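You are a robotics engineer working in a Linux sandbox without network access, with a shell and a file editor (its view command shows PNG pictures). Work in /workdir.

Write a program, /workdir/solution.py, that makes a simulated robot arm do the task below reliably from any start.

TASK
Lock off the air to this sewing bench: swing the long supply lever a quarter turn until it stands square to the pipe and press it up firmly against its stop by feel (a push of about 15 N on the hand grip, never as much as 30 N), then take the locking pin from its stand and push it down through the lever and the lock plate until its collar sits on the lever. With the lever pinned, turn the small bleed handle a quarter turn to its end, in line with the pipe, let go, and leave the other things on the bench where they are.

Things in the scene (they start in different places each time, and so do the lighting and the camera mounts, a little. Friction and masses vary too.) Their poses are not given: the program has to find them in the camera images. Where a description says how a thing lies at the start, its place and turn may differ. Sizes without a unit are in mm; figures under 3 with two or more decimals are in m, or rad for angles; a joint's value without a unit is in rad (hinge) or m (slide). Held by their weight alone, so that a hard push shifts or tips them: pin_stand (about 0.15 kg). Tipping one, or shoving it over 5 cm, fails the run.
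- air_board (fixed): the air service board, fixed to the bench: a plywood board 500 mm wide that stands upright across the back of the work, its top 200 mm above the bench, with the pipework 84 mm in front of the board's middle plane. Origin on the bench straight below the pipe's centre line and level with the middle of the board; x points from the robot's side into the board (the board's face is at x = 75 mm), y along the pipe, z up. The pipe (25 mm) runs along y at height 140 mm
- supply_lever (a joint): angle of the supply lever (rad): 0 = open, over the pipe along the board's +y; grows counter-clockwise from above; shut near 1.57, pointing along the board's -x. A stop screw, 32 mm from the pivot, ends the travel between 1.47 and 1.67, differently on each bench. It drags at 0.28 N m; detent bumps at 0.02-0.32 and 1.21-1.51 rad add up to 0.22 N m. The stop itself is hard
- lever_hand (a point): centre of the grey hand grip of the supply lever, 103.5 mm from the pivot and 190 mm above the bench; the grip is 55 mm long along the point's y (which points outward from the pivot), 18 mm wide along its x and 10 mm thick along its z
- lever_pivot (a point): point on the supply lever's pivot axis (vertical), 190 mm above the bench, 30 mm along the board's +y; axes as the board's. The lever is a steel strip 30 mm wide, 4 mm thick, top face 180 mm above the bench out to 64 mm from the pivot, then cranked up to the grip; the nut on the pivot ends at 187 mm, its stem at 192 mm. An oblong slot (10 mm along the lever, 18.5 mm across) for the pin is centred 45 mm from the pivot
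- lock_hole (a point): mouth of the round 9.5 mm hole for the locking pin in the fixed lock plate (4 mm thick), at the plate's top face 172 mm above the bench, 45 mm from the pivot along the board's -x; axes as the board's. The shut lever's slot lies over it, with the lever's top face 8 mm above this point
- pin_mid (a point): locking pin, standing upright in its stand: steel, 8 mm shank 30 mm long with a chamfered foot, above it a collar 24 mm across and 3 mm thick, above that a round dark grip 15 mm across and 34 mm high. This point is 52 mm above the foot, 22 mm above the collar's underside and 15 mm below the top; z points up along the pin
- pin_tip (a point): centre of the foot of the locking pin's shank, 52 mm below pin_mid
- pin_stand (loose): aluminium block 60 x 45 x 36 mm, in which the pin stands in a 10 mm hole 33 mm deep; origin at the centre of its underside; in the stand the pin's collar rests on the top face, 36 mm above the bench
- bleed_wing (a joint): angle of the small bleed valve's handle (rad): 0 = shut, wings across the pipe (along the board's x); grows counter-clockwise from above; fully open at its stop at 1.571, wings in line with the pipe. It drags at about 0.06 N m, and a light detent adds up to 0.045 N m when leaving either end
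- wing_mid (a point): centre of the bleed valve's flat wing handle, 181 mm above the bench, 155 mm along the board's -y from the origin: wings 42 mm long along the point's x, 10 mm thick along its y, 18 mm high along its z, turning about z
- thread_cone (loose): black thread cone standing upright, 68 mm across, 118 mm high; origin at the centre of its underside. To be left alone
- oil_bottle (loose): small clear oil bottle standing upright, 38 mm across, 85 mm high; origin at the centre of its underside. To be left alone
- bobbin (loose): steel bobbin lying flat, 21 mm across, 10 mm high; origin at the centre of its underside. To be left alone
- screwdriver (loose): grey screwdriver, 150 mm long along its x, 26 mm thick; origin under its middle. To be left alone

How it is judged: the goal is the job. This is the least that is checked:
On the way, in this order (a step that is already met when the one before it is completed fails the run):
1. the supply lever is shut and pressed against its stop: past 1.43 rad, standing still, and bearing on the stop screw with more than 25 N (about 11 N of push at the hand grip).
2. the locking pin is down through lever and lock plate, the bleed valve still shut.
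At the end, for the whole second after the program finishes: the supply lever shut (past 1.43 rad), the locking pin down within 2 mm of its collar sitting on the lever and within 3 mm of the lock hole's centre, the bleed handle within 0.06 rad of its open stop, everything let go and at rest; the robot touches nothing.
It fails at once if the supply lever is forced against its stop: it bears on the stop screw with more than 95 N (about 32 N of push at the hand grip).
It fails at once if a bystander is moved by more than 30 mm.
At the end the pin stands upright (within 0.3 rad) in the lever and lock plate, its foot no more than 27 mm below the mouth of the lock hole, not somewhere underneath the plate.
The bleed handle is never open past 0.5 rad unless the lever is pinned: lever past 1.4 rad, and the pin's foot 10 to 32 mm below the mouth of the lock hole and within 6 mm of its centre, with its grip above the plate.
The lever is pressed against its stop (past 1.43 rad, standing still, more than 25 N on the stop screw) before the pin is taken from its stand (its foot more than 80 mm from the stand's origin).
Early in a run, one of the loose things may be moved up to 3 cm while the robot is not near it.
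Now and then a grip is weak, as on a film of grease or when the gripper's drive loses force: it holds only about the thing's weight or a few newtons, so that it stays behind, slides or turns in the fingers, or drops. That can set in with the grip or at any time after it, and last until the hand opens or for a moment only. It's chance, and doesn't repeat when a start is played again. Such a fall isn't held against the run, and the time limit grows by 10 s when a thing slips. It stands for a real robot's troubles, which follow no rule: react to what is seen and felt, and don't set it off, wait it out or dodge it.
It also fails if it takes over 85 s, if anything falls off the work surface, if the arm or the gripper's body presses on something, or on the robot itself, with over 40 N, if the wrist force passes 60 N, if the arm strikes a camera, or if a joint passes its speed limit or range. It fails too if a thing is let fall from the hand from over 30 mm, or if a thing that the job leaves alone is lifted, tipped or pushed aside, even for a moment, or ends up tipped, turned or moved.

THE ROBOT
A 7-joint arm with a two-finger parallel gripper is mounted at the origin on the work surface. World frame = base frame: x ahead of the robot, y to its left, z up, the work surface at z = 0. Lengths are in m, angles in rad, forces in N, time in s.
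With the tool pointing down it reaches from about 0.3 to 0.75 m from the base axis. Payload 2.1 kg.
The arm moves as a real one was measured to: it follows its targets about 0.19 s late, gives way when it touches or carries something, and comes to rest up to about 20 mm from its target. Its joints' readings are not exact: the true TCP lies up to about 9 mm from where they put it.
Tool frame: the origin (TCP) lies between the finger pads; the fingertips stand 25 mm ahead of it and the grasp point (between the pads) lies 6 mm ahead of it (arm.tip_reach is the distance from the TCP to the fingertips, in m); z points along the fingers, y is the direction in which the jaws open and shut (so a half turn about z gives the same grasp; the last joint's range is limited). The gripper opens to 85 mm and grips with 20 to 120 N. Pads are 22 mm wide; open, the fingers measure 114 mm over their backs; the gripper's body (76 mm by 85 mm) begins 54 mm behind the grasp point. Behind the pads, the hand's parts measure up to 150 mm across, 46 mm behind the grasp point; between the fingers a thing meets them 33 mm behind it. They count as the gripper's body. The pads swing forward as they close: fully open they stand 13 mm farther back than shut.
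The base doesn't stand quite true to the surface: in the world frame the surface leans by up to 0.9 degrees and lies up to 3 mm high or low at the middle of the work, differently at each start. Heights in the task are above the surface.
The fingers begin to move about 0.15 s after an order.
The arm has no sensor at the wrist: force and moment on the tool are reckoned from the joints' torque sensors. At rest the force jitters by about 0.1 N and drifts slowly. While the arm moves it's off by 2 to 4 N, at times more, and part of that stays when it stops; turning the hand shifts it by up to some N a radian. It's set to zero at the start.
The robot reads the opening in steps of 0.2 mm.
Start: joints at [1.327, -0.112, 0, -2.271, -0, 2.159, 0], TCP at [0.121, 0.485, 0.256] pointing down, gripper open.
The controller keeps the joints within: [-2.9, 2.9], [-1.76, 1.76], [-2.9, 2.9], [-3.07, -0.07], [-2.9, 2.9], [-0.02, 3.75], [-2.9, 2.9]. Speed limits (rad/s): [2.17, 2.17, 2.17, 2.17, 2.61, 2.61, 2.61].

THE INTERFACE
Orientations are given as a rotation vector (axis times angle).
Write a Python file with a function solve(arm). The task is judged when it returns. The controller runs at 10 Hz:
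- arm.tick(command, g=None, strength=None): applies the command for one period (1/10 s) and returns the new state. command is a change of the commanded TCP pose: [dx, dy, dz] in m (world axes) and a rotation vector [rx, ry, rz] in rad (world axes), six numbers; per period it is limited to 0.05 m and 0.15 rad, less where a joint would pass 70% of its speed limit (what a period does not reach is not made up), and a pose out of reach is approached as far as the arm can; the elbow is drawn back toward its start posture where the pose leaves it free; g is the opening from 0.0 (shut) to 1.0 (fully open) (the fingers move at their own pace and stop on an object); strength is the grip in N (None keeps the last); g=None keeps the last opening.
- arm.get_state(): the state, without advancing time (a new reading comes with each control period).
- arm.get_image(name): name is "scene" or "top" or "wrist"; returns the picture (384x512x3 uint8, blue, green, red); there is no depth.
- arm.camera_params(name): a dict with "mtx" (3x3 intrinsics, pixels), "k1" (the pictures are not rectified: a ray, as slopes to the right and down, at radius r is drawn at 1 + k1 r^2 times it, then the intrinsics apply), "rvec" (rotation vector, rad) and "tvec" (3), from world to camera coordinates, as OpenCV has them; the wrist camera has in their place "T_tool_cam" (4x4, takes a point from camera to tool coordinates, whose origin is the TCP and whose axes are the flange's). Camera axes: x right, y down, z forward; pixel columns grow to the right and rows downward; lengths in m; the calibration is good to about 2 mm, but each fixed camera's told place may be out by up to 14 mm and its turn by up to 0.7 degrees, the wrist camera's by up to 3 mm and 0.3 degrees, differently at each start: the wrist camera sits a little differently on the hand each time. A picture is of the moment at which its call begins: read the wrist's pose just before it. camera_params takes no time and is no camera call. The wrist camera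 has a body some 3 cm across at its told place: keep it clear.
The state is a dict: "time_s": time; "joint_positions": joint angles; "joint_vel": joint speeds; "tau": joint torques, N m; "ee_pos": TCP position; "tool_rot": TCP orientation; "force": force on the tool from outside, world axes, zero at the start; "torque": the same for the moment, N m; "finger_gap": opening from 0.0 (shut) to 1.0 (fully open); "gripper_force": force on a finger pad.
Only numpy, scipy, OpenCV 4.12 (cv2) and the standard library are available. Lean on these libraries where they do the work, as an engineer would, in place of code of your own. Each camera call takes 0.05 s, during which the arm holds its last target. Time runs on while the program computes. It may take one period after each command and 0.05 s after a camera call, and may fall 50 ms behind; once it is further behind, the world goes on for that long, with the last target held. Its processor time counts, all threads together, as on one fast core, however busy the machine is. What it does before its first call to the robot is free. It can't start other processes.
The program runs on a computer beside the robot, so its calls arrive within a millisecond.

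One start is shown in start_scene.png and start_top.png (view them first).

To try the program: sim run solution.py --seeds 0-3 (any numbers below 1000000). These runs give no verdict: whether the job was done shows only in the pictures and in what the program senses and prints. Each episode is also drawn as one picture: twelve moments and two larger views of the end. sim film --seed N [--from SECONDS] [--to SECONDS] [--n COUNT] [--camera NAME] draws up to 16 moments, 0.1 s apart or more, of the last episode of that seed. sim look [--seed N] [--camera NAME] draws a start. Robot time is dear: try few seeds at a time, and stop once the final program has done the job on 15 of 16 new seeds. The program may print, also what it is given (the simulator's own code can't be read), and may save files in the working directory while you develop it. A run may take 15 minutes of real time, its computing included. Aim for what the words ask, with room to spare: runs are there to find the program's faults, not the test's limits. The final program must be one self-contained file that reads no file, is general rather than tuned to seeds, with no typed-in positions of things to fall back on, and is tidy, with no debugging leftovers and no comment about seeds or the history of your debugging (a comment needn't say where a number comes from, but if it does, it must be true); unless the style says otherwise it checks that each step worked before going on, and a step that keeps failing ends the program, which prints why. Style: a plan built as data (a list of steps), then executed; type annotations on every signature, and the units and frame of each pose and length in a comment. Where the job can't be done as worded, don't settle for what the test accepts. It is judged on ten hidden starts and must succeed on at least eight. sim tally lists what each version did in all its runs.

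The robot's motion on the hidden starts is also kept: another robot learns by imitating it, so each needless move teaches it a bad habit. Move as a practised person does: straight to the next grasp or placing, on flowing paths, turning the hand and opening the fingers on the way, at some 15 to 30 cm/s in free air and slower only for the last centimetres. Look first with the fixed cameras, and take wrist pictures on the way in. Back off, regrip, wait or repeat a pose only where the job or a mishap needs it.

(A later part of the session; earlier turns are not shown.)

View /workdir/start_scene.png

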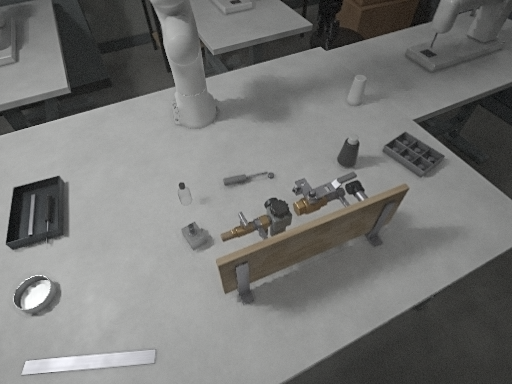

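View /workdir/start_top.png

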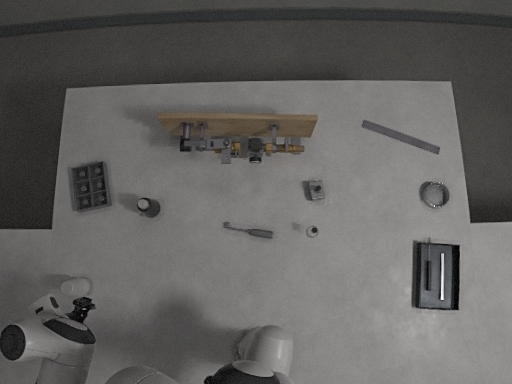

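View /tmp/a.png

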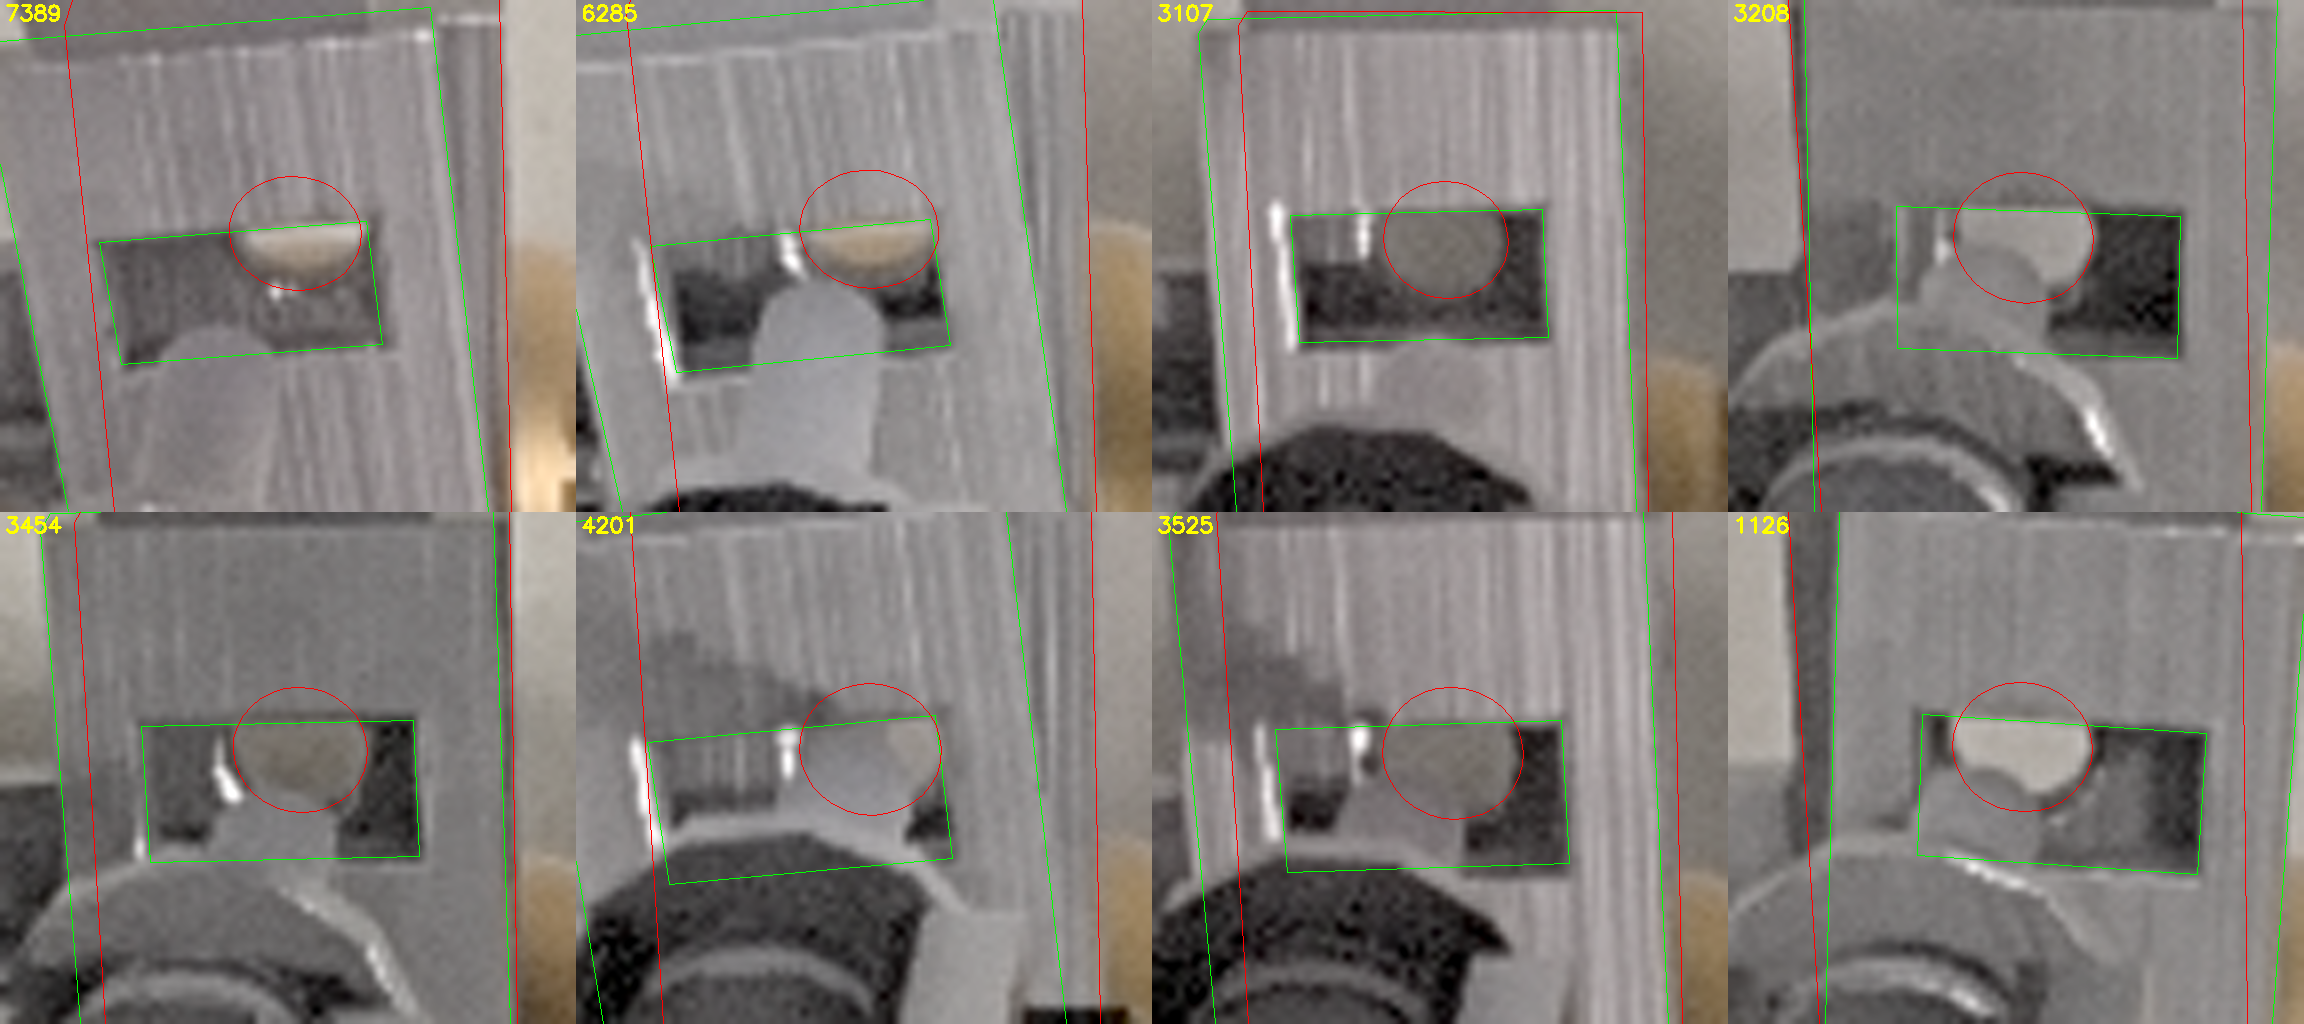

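```bash
cd /workdir/dev; python3 show.py 3441 t 13 47 | awk 'NR%3==0' | cut -c1-135; python3 show.py 3441 f 13 47 | grep fallen | awk 'NR%2==0'| cut -c1-110
```

View /workdir/pics/film_20_48.png

```text
13.25 carry_ [ 457.  -304.5  222.8] [ 0.072 -0.01   0.001] [-0.8 13.2 -0.  -0.5] [-1.5 -0.  -0.5] 0.14 g29.9 0 p0.0
13.55  [ 457.2 -298.   223.7] [ 0.072 -0.01   0.001] [-0.2 -6.4 -0.8 -0.4] [-2.3 -0.9 -2. ] 0.13 g41.9 0 p0.0
13.85 pick_u [ 455.4 -305.1  227.2] [ 0.068 -0.01   0.   ] [ 1.6  0.6 12.9  3.9] [-3.4 -0.  -0.5] 0.24 g62.3 0 p0.0
14.15 pick_u [ 465.  -303.4  247.8] [ 0.075 -0.01   0.002] [18.4 -1.1  2.9 -2.9] [-2.8 -1.7 -0.7] 0.16 g85.1 0 p0.0
14.45 pick_u [ 490.4 -301.   255.2] [ 0.075 -0.009  0.001] [ 6.6 -3.5 -4.6 -3.8] [-3.  -1.9 -0.2] 0.22 g85.1 0 p0.0
14.95 pick_u [ 497.3 -303.8  249.5] [ 0.074 -0.002  0.003] [-0.3 -0.7  1.2 -2.8] [-3.1 -1.4  0.3] 0.21 g85.1 0 p0.0
15.43 pick_u [ 497.2 -304.2  250.8] [0.073 0.    0.002] [-0.2 -0.2 -0.1 -1.9] [-2.5 -1.7 -0.2] 0.15 g85.1 0 p0.0
15.78 pick_u [ 497.2 -303.4  248.7] [ 0.096  0.002 -0.002] [  2.7   4.4 -19.8 118.4] [-2.7 -1.5  0.9] 0.15 g58.8 0 p0.0
16.18 pick_u [ 505.2 -288.4  196.5] [ 0.412 -0.002 -0.001] [  5.    3.4 -28.5 187. ] [-2.8 -0.4 -1.2] 0.19 g34.1 0 p0.0
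16.53 pick_u [ 510.7 -282.8  159.2] [0.632 0.001 0.007] [  1.2  -1.8 -14.2  35.2] [-1.5 -0.8 -0.5] 0.15 g34.1 0 p0.0
16.93 pick_u [ 508.3 -283.1  112.6] [0.666 0.002 0.   ] [  1.9  -0.7 -35.6 -12.4] [-2.  -1.6  0.1] 0.19 g34.1 0 p0.0
17.28 pick_u [ 506.7 -281.1   58.2] [0.644 0.001 0.005] [  3.9  -1.  -19.2  -6.6] [-2.  -0.5  0.6] 0.13 g34.1 0 p0.0
17.68 pick_u [ 508.1 -279.4   29. ] [ 0.643 -0.001  0.005] [ 3.3 -1.7 -3.8  0.7] [-2.1 -1.   0.7] 0.16 g34.1 0 p0.0
18.03 pick_u [ 508.9 -279.8   28.7] [ 0.642 -0.001  0.004] [ 2.5 -1.3 -3.6  1.7] [-4.2  0.6  4.6] 0.10 g34.1 2 p0.0
18.43 pick_u [ 508.9 -279.7   28.7] [0.642 0.001 0.004] [ 2.5 -1.4 -3.6  1.6] [-4.2  0.8  4.6] 0.12 g34.1 3 p0.0
18.78 pick_u [ 508.9 -279.7   28.7] [0.643 0.001 0.004] [ 2.5 -1.4 -3.6  0.9] [-3.9  0.6  4.6] 0.09 g34.1 3 p0.0
19.18 pick_u [ 508.9 -279.7   28.7] [0.643 0.001 0.003] [ 2.5 -1.4 -3.6  0.8] [-4.6  0.7  4.7] 0.11 g34.1 3 p0.0
19.53 pick_u [ 508.9 -279.7   28.7] [0.643 0.001 0.003] [ 2.5 -1.4 -3.6  0.7] [-4.8  0.7  4.8] 0.10 g34.1 3 p0.0
19.93  [ 508.9 -279.7   28.7] [0.643 0.001 0.003] [-0.   0.  -0.  -0.1] [-4.9  1.3  5.2] 0.09 g34.1 3 p0.0
20.23 pick_u [ 509.  -279.8   29.1] [0.643 0.001 0.003] [-0.1  0.1 19.1  0.1] [-1.7 -0.8 -0.7] 0.12 g48.0 0 p0.0
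20.53 pick_u [ 509.2 -280.    63.1] [0.642 0.003 0.011] [-0.2  0.3 56.6  1.4] [-2.  -0.  -1.5] 0.13 g84.8 0 p0.0
20.83 pick_u [ 509.3 -280.   147.8] [0.641 0.    0.011] [-0.4  0.2 49.9  2. ] [-2.3 -1.5  0.1] 0.18 g85.1 0 p0.0
21.13 pick_u [ 510.3 -280.9  225.5] [0.631 0.    0.005] [  4.9   1.2  21.6 -78.1] [-2.6 -1.5  0.2] 0.22 g85.1 0 p0.0
21.43 pick_u [ 521.4 -278.3  255.5] [ 0.437 -0.003 -0.001] [  16.4   -1.4   -4.8 -207.3] [-3.8 -1.5 -0.4] 0.28 g85.1 0 p0.0
21.73 pick_u [ 542.2 -277.1  252.1] [ 0.16  -0.004 -0.002] [  6.7  -2.6  -1.4 -89. ] [-4.1 -1.1 -0.4] 0.29 g85.1 0 p0.0
22.20 pick_u [ 548.5 -281.4  250.2] [ 0.075 -0.003 -0.002] [ 0.4  1.6  0.4 -3.2] [-2.9 -1.1  0.7] 0.19 g85.1 0 p0.0
22.61 pick_u [ 548.6 -280.5  250.6] [ 0.072 -0.001 -0.001] [ 0.3  0.8  0.  -0.5] [-3.3 -1.3 -0.1] 0.20 g85.1 0 p0.0
22.96 pick_u [ 548.  -280.1  249.4] [ 0.095 -0.    -0.   ] [ -8.6  -1.4 -19.  118.5] [-1.2 -1.7  0.8] 0.06 g58.8 0 p0.0
23.36 pick_u [ 523.6 -286.2  199.7] [ 0.417 -0.002 -0.002] [-12.9   0.5 -30.1 145.1] [-2.2 -1.5 -2.5] 0.16 g34.1 0 p0.0
23.71 pick_u [ 506.5 -284.7  163. ] [0.547 0.002 0.006] [  3.8   0.2 -17.9  24.6] [-1.6 -0.6  0.7] 0.11 g34.1 0 p0.0
24.11 pick_u [ 509.4 -282.   112.9] [0.615 0.    0.001] [  1.8  -0.8 -35.4  21. ] [-1.5 -1.5 -0.6] 0.14 g34.1 0 p0.0
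24.46 pick_u [ 507.2 -282.    59.3] [0.628 0.003 0.005] [  5.5   1.5 -18.2  -3. ] [-1.7 -1.2 -0.7] 0.13 g34.1 0 p0.0
24.86 pick_u [ 511.  -276.4   29.5] [0.631 0.002 0.007] [ 4.9 -1.3 -1.4 -1.1] [-1.2 -1.  -0.5] 0.11 g34.1 0 p0.0
25.21 pick_u [ 513.2 -276.5   29.3] [0.631 0.001 0.004] [ 2.7 -1.2 -1.2 -1.3] [-1.3 -1.4 -0.6] 0.13 g34.1 0 p0.0
25.61 pick_u [ 513.4 -276.4   28.8] [0.629 0.001 0.004] [ 2.5 -1.2 -0.7  1.1] [-3.  -0.   1.2] 0.13 g34.1 1 p0.0
25.96 pick_u [ 513.4 -276.4   28.8] [0.629 0.001 0.004] [ 2.5 -1.2 -0.7  1. ] [-3.8  0.2  1.6] 0.13 g34.1 1 p0.0
26.36 pick_u [ 513.4 -276.4   28.8] [0.629 0.001 0.004] [ 2.4 -1.2 -0.7  1. ] [-4.6  0.5  2.4] 0.14 g34.1 2 p0.0
26.71 pick_u [ 513.4 -276.4   28.8] [0.629 0.001 0.004] [ 2.4 -1.2 -0.7  1. ] [-5.2  0.6  3. ] 0.16 g34.1 2 p0.0
27.11  [ 513.4 -276.4   28.8] [0.629 0.001 0.004] [ 0.  0. -0.  0.] [-4.9  0.6  3.1] 0.14 g34.1 2 p0.0
27.41 pick_u [ 513.6 -276.5   29.2] [0.629 0.001 0.003] [-0.1  0.1 19.1  0. ] [-2.6 -1.3 -1. ] 0.18 g48.0 0 p0.0
27.71 pick_u [ 513.8 -276.7   63.1] [0.626 0.003 0.011] [-0.4  0.3 56.7  2.8] [-2.3 -1.  -1.9] 0.15 g84.8 0 p0.0
28.01 pick_u [ 513.7 -276.9  147.9] [0.627 0.003 0.01 ] [-0.2  0.4 49.9  1.3] [-1.4 -1.6 -0.7] 0.13 g85.1 0 p0.0
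28.31 pick_u [ 515.  -277.4  225.6] [ 0.617 -0.001  0.005] [  4.9   0.9  21.6 -78.5] [-1.9 -0.3  0.2] 0.16 g85.1 0 p0.0
28.61 pick_u [ 525.8 -275.8  255.5] [ 0.423 -0.004 -0.001] [  17.    -0.6   -4.9 -203.6] [-1.4 -1.2  0.3] 0.09 g85.1 0 p0.0
28.91 pick_u [ 547.5 -272.9  252. ] [ 0.155 -0.005 -0.001] [  5.9  -3.6  -1.4 -83.5] [-1.7 -0.9  0.3] 0.10 g85.1 0 p0.0
29.26 pick_u [ 553.5 -276.9  249.8] [ 0.078 -0.004 -0.002] [-0.1  0.5  0.8 -7. ] [-3.3 -0.3 -0.6] 0.22 g85.1 0 p0.0
29.77 pick_u [ 552.9 -277.6  250.8] [ 0.073 -0.002 -0.001] [ 0.5  1.2 -0.2 -1.2] [-2.6 -0.2  0.5] 0.18 g85.1 0 p0.0
30.12 pick_u [ 552.5 -276.8  249.5] [ 0.097 -0.    -0.   ] [ -9.7  -2.2 -19.2 116.8] [-2.4 -1.1  1.3] 0.16 g58.8 0 p0.0
30.52 pick_u [ 527.1 -285.9  200.9] [ 0.427 -0.001 -0.002] [-14.6   0.4 -28.5 153.5] [-1.7 -1.3 -0.3] 0.12 g34.1 0 p0.0
30.88 pick_u [ 506.4 -286.4  163.7] [0.564 0.002 0.006] [  3.9   2.1 -18.6  13.9] [-2.  -1.5  0.8] 0.16 g34.1 0 p0.0
31.27 pick_u [ 508.6 -281.9  112.8] [0.617 0.    0.001] [  0.9  -2.6 -35.   34.3] [-2.3 -1.   0.6] 0.18 g34.1 0 p0.0
31.62 pick_u [ 505.7 -283.2   60. ] [0.654 0.002 0.006] [  6.5   2.1 -17.9  -5.2] [-0.8 -0.7 -0.1] 0.05 g34.1 0 p0.0
32.02 pick_u [ 510.  -277.4   30.9] [0.635 0.002 0.007] [ 5.3 -0.3 -1.4 -4.6] [-1.8 -2.  -0.6] 0.14 g34.1 0 p0.0
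32.38 pick_u [ 513.  -276.8   29.7] [0.635 0.001 0.005] [ 2.3 -0.9 -0.3 -4.9] [-2.3 -1.1  0.4] 0.20 g34.1 0 p0.0
32.77 pick_u [ 513.2 -276.8   29. ] [0.632 0.    0.004] [ 2.1 -0.9  0.5 -1.8] [-1.6  0.  -0.3] 0.10 g34.1 0 p0.0
33.12 pick_u [ 514.4 -277.5   29.2] [ 0.631 -0.001  0.002] [ 0.9 -0.2  0.3 -0.9] [-1.1 -1.7  1.8] 0.12 g28.2 1 p0.0
33.42 pick_u [ 515.2 -278.1   29.8] [ 0.631 -0.001  0.   ] [ 0.1  0.4 -0.3 -0.7] [-1.6 -1.3  0.6] 0.14 g12.8 50 p0.0
33.73 pick_u [ 515.  -278.    30.4] [ 0.631 -0.001  0.002] [ 0.3  0.2 10.6 -0.7] [-1.2 -1.6 -2. ] 0.13 g12.8 50 p0.0
34.02 pick_u [ 514.6 -278.    49. ] [0.63  0.003 0.007] [ 0.7  0.2 40.2 -0.3] [-1.  -1.3 -2.6] 0.10 g12.8 50 p0.0
34.33 pick_u [ 514.6 -277.9  111.7] [0.627 0.003 0.011] [ 0.7  0.2 53.7  3.4] [-1.9 -1.1 -1.4] 0.16 g12.8 50 p0.0
34.62 pick_u [ 515.6 -278.4  195.7] [0.63  0.002 0.008] [-0.2  0.7 38.3  0.3] [-1.4 -1.7 -1.1] 0.13 g12.8 50 p0.0
34.92 pick_u [ 515.8 -280.6  242.5] [ 0.671 -0.004 -0.005] [ -0.6 -13.5 -27.3  93.7] [-1.   0.1  1.6] 0.11 g12.8 50 p0.0
35.23 pick_u [ 510.6 -303.7  197.2] [ 0.847 -0.002  0.001] [  4.3 -11.2 -40.9  89.3] [-1.4 -1.3 -0.2] 0.10 g12.8 50 p0.0
35.52 pick_u [ 512.8 -315.   132.6] [ 0.933 -0.002  0.009] [  2.2  -1.5 -29.6  16.2] [-0.3 -0.9 -1. ] 0.08 g12.8 50 p0.0
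35.83 pick_u [ 511.9 -314.6   81.9] [ 0.948 -0.001  0.009] [  3.   -1.9 -22.7   1.1] [-1.7 -0.  -1.3] 0.11 g12.8 50 p0.0
36.12 pick_u [ 510.8 -313.9   47.3] [ 0.948 -0.001  0.012] [ 4.1 -2.6 -6.5  1.3] [-1.3 -0.7 -0.9] 0.10 g12.8 50 p0.0
36.42 pick_u [ 511.5 -314.3   34.4] [ 0.948 -0.001  0.012] [ 3.4 -2.2 -4.2  1.3] [-1.  -1.  -0.2] 0.10 g12.8 50 p0.0
36.73 pick_u [ 512.3 -314.7   30.5] [ 0.948 -0.001  0.01 ] [ 2.6 -1.7 -1.   0.7] [-1.1 -0.2  0.2] 0.07 g12.8 50 p0.0
37.02 pick_u [ 512.4 -314.8   30.4] [ 0.948 -0.001  0.01 ] [ 2.6 -1.7  5.6  0.7] [-1.8 -0.6 -0.1] 0.12 g34.1 0 p0.0
37.33 pick_u [ 513.4 -315.4   45.3] [ 0.948 -0.001  0.011] [ 1.6 -1.1 49.2  0.7] [-0.9 -1.  -2. ] 0.08 g34.1 0 p0.0
37.62 pick_u [ 515.4 -316.8  119.8] [ 0.948 -0.     0.013] [-0.5  0.4 52.6  0.5] [-1.  -0.9 -0.6] 0.08 g34.1 0 p0.0
37.92 pick_u [ 514.8 -316.6  204.2] [0.949 0.    0.01 ] [ 0.1  0.1 33.4  0.4] [-2.2 -0.8 -0.5] 0.18 g34.1 0 p0.0
38.33 pick_u [ 513.3 -316.9  242.7] [ 0.939  0.108 -0.002] [  2.8   2.7 -26.5   1.3] [-1.9 -0.3  0.2] 0.12 g34.1 0 p0.0
38.67 pick_u [ 512.1 -306.2  197.4] [0.945 0.454 0.005] [  5.5  -6.4 -21.1   8.8] [-1.8 -0.7 -0.3] 0.16 g34.1 0 p0.0
39.08 pick_u [ 516.1 -304.7  160.1] [0.936 0.764 0.019] [  4.3  -7.6  -2.9 -47.3] [-1.1  0.2 -0.1] 0.12 g34.1 0 p0.0
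39.42 pick_u [ 518.9 -313.9  140.5] [ 0.886  0.771 -0.005] [  2.6   1.7 -37.8   4.9] [-2.1 -1.6  2. ] 0.27 g34.1 0 p0.0
39.83 pick_u [ 519.1 -312.1   69.5] [0.924 0.774 0.003] [  1.6  -2.  -18.6  34.1] [-1.3 -0.4 -0.3] 0.11 g34.1 0 p0.0
40.17 pick_u [ 517.2 -310.5   36.1] [0.944 0.774 0.003] [ 2.5  2.1 -7.   1.9] [-0.4 -1.1 -0.1] 0.04 g34.1 0 p0.0
40.58 pick_u [ 518.8 -306.4   29.3] [ 0.948  0.781 -0.002] [0.9 0.3 1.1 1.4] [-0.1 -1.1  0.9] 0.06 g34.1 0 p0.0
40.88 pick_u [ 518.4 -306.6   29.9] [ 0.943  0.777 -0.   ] [1.5 1.  1.6 2.8] [-1.8 -2.   0.6] 0.12 g13.5 27 p0.0
41.17 pick_u [ 518.1 -305.6   30.7] [0.945 0.776 0.005] [ 1.7 -0.   2.3  1. ] [-0.8 -0.7  0.4] 0.13 g12.6 50 p0.0
41.48 pick_u [ 519.3 -306.1   34.7] [0.947 0.776 0.006] [ 0.6  0.4 19.6 -1.6] [-1.9 -1.3 -0.7] 0.20 g12.6 50 p0.0
41.83 carry_ [ 524.  -308.4   75.9] [0.947 0.785 0.002] [-4.1  2.8 54.2 -1.3] [-2.1 -0.3 -2.3] 0.23 g12.6 50 p0.0
42.17 carry_ [ 531.5 -293.2  157. ] [0.952 0.713 0.002] [ 1.6 37.9 23.3 32.8] [-1.5 -2.5  0. ] 0.22 g12.6 50 p0.0
42.52 carry_ [ 550.4 -215.9  188.4] [1.014 0.407 0.014] [ 5.1 46.  13.9 38. ] [-1.7 -1.  -0.5] 0.18 g12.6 50 p0.0
42.88 carry_ [ 569.2 -130.3  210. ] [1.079 0.034 0.021] [ 8.8 45.8 14.2 39.5] [-0.3 -0.6 -0.7] 0.02 g12.6 50 p0.0
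43.23 carry_ [587.7 -44.3 232.5] [ 1.145 -0.325  0.021] [13.  45.2 13.7 41. ] [-1.9 -1.1 -0.5] 0.07 g12.6 50 p0.0
43.58 carry_ [607.5  40.2 254.9] [ 1.206 -0.678  0.004] [14.9 43.3 12.5 44.7] [-2.  -1.5  0.2] 0.02 g12.6 50 p0.0
43.98 carry_ [621.9 108.5 263.8] [ 1.247 -0.969  0.029] [ 4.3  1.4 -3.3 24.6] [-0.7  0.9 -0.5] 0.01 g12.6 50 p0.0
44.33 insert [624.1 108.8 248.6] [ 1.261 -0.995  0.017] [ 2.   0.3 -5.7 15.6] [-0.  -0.2 -1.1] -0.01 g12.6 50 p0.0
44.73 insert [624.1 109.9 238.7] [ 1.267 -0.995  0.015] [ 1.3 -1.1  1.6 10.7] [-1.2  0.3 -0.7] -0.07 g12.6 50 p0.0
45.08 insert [624.7 109.6 238.8] [ 1.27  -0.994  0.009] [ 0.5 -0.6  1.1  7.2] [-0.5  0.5 -0.9] -0.09 g12.6 50 p0.0
45.38 insert [624.1 109.2 237.6] [ 1.27  -0.996  0.008] [ 1.  -0.4 -2.6  7.5] [-0.9  0.1 -0.3] -0.04 g12.6 50 p0.0
45.67 insert [624.3 109.8 230.5] [ 1.274 -0.993  0.005] [ 0.7 -1.2 -2.1  3.5] [-0.4  0.4 -0.6] -0.04 g12.6 50 p0.0
45.98 insert [624.6 109.  226.1] [ 1.276 -0.995  0.002] [ 0.3 -0.6 -4.3  1.8] [-0.3  0.6 -0.7] -0.08 g12.6 50 p0.0
46.27 insert [624.5 109.2 217.1] [ 1.271 -0.997  0.008] [ 0.4 -1.  -3.3  6.6] [-0.7 -0.  -1.7] -0.03 g12.6 50 p0.0
46.58 insert [624.  109.  209.6] [ 1.271 -0.997  0.01 ] [ 1.1 -1.4 -6.7  6.6] [-0.9  1.2 -0.2] -0.34 g12.6 50 p0.0
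46.88 insert [624.4 109.3 207.7] [ 1.276 -1.003  0.005] [  0.7  -2.1 -12.4   1.7] [-1.2 -0.2  4.8] 0.11 g12.6 50 p0.0
14.55 fallen_pin [ 776.  -343.    12.6    0.     0. ] 0.00 2 [20. 20.  6.]
14.55 fallen_pin [ 510.7 -285.5   12.2  675.4   -7.4] 0.64 69 [1.14 0.46 4.55]
15.15 fallen_pin [ 415.7 -389.8   11.5 1448.4   40.8] 0.17 80 [0.88 1.94 5.59]
15.53 fallen_pin [ 508.5 -283.3   11.1  623.7   83.4] 0.64 70 [1.07 0.76 3.79]
16.03 fallen_pin [ 511.7 -285.    11.7  665.    83.5] 0.68 71 [0.88 0.51 3.02]
16.53 fallen_pin [ 509.1 -284.5   10.8  665.3   83.7] 0.53 91 [0.66 0.37 2.36]
17.03 fallen_pin [ 511.4 -281.1    8.7  643.6   95.9] 0.61 118 [0.45 0.23 1.32]
17.53 fallen_pin [ 519.3 -273.8   10.3  652.5   90.5] 0.41 153 [0.58 0.21 1.1 ]
18.03 fallen_pin [ 518.5 -274.1   10.4  652.3   95.1] 0.35 154 [0.64 0.24 1.18]
18.53 fallen_pin [ 518.2 -274.3   10.8  651.5   97.9] 0.41 155 [0.55 0.2  1.03]
19.03 fallen_pin [ 518.1 -274.4   10.7  652.5   97.7] 0.34 154 [0.53 0.2  1.07]
19.53 fallen_pin [ 518.3 -274.3   10.8  651.4   95.8] 0.34 154 [0.68 0.26 1.2 ]
21.83 fallen_pin [ 390.4 -202.1   13.2 2808.5   -6.6] 0.33 38 [1.17 1.46 5.83]
21.83 fallen_pin [ 509.6 -287.1   12.5  663.1   22.7] 0.77 73 [0.52 0.54 4.41]
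22.40 fallen_pin [ 509.3 -287.2   13.5  661.9   32.4] 0.72 72 [0.55 0.57 4.29]
22.96 fallen_pin [ 509.1 -286.6   12.7  594.7   32.2] 0.82 72 [0.41 0.43 3.07]
23.46 fallen_pin [ 512.3 -283.3   13.6  653.6   41.6] 0.60 85 [0.73 0.39 2.49]
23.96 fallen_pin [ 509.4 -283.3   10.8  620.9   38.1] 0.59 99 [0.55 0.27 1.83]
24.46 fallen_pin [ 517.4 -275.5   12.2  637.3   32.3] 0.47 147 [0.68 0.3  1.41]
24.96 fallen_pin [ 518.3 -273.9   12.5  643.9   30.2] 0.49 163 [0.54 0.19 1.04]
25.46 fallen_pin [ 517.9 -274.2   12.7  644.7   30.6] 0.41 168 [0.63 0.22 1.14]
25.96 fallen_pin [ 517.8 -274.2   12.9  645.2   30.8] 0.47 167 [0.62 0.22 1.12]
26.46 fallen_pin [ 517.6 -274.3   13.1  645.7   34.8] 0.43 168 [0.58 0.2  1.08]
26.96 fallen_pin [ 517.7 -274.3   13.   645.7   33.7] 0.44 167 [0.62 0.22 1.13]
29.46 fallen_pin [ 755.1   77.6   13.  2195.3    6.1] 0.32 27 [4.98 5.34 5.59]
29.46 fallen_pin [ 702.7   62.6   13.  2264.     3.5] 0.24 25 [4.33 5.57 5.73]
29.88 fallen_pin [ 509.5 -287.2   12.7  657.7   11.4] 0.75 72 [0.42 0.47 3.56]
30.38 fallen_pin [ 509.6 -284.7   12.6  557.5   22.3] 0.70 74 [0.54 0.47 2.84]
30.88 fallen_pin [ 509.1 -284.6   11.7  668.1   17.9] 0.55 91 [0.64 0.32 2.2 ]
31.38 fallen_pin [ 515.3 -277.7   13.   630.    18.3] 0.57 124 [0.74 0.33 1.85]
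31.88 fallen_pin [ 517.  -274.7   14.3  642.1   18.3] 0.42 166 [0.64 0.25 1.25]
32.38 fallen_pin [ 517.9 -274.1   13.5  639.7    7.4] 0.48 166 [0.53 0.19 1.06]
32.88 fallen_pin [ 517.4 -274.2   13.9  643.4   12.5] 0.48 170 [0.62 0.22 1.11]
38.17 fallen_pin [ 509.4 -323.    11.7  949.1    9.6] 0.65 71 [0.52 0.45 2.1 ]
38.67 fallen_pin [ 511.7 -322.4   11.8  887.    15.9] 0.71 78 [0.37 0.34 2.2 ]
39.17 fallen_pin [ 512.7 -321.6   12.4  883.8    6.6] 0.56 33 [1.   0.91 2.37]
39.67 fallen_pin [ 512.1 -319.8   12.4  937.9    2.2] 0.77 65 [0.31 0.73 2.32]
40.17 fallen_pin [ 511.9 -317.1   14.2  951.8  -10.9] 0.54 140 [0.16 0.47 1.22]
```

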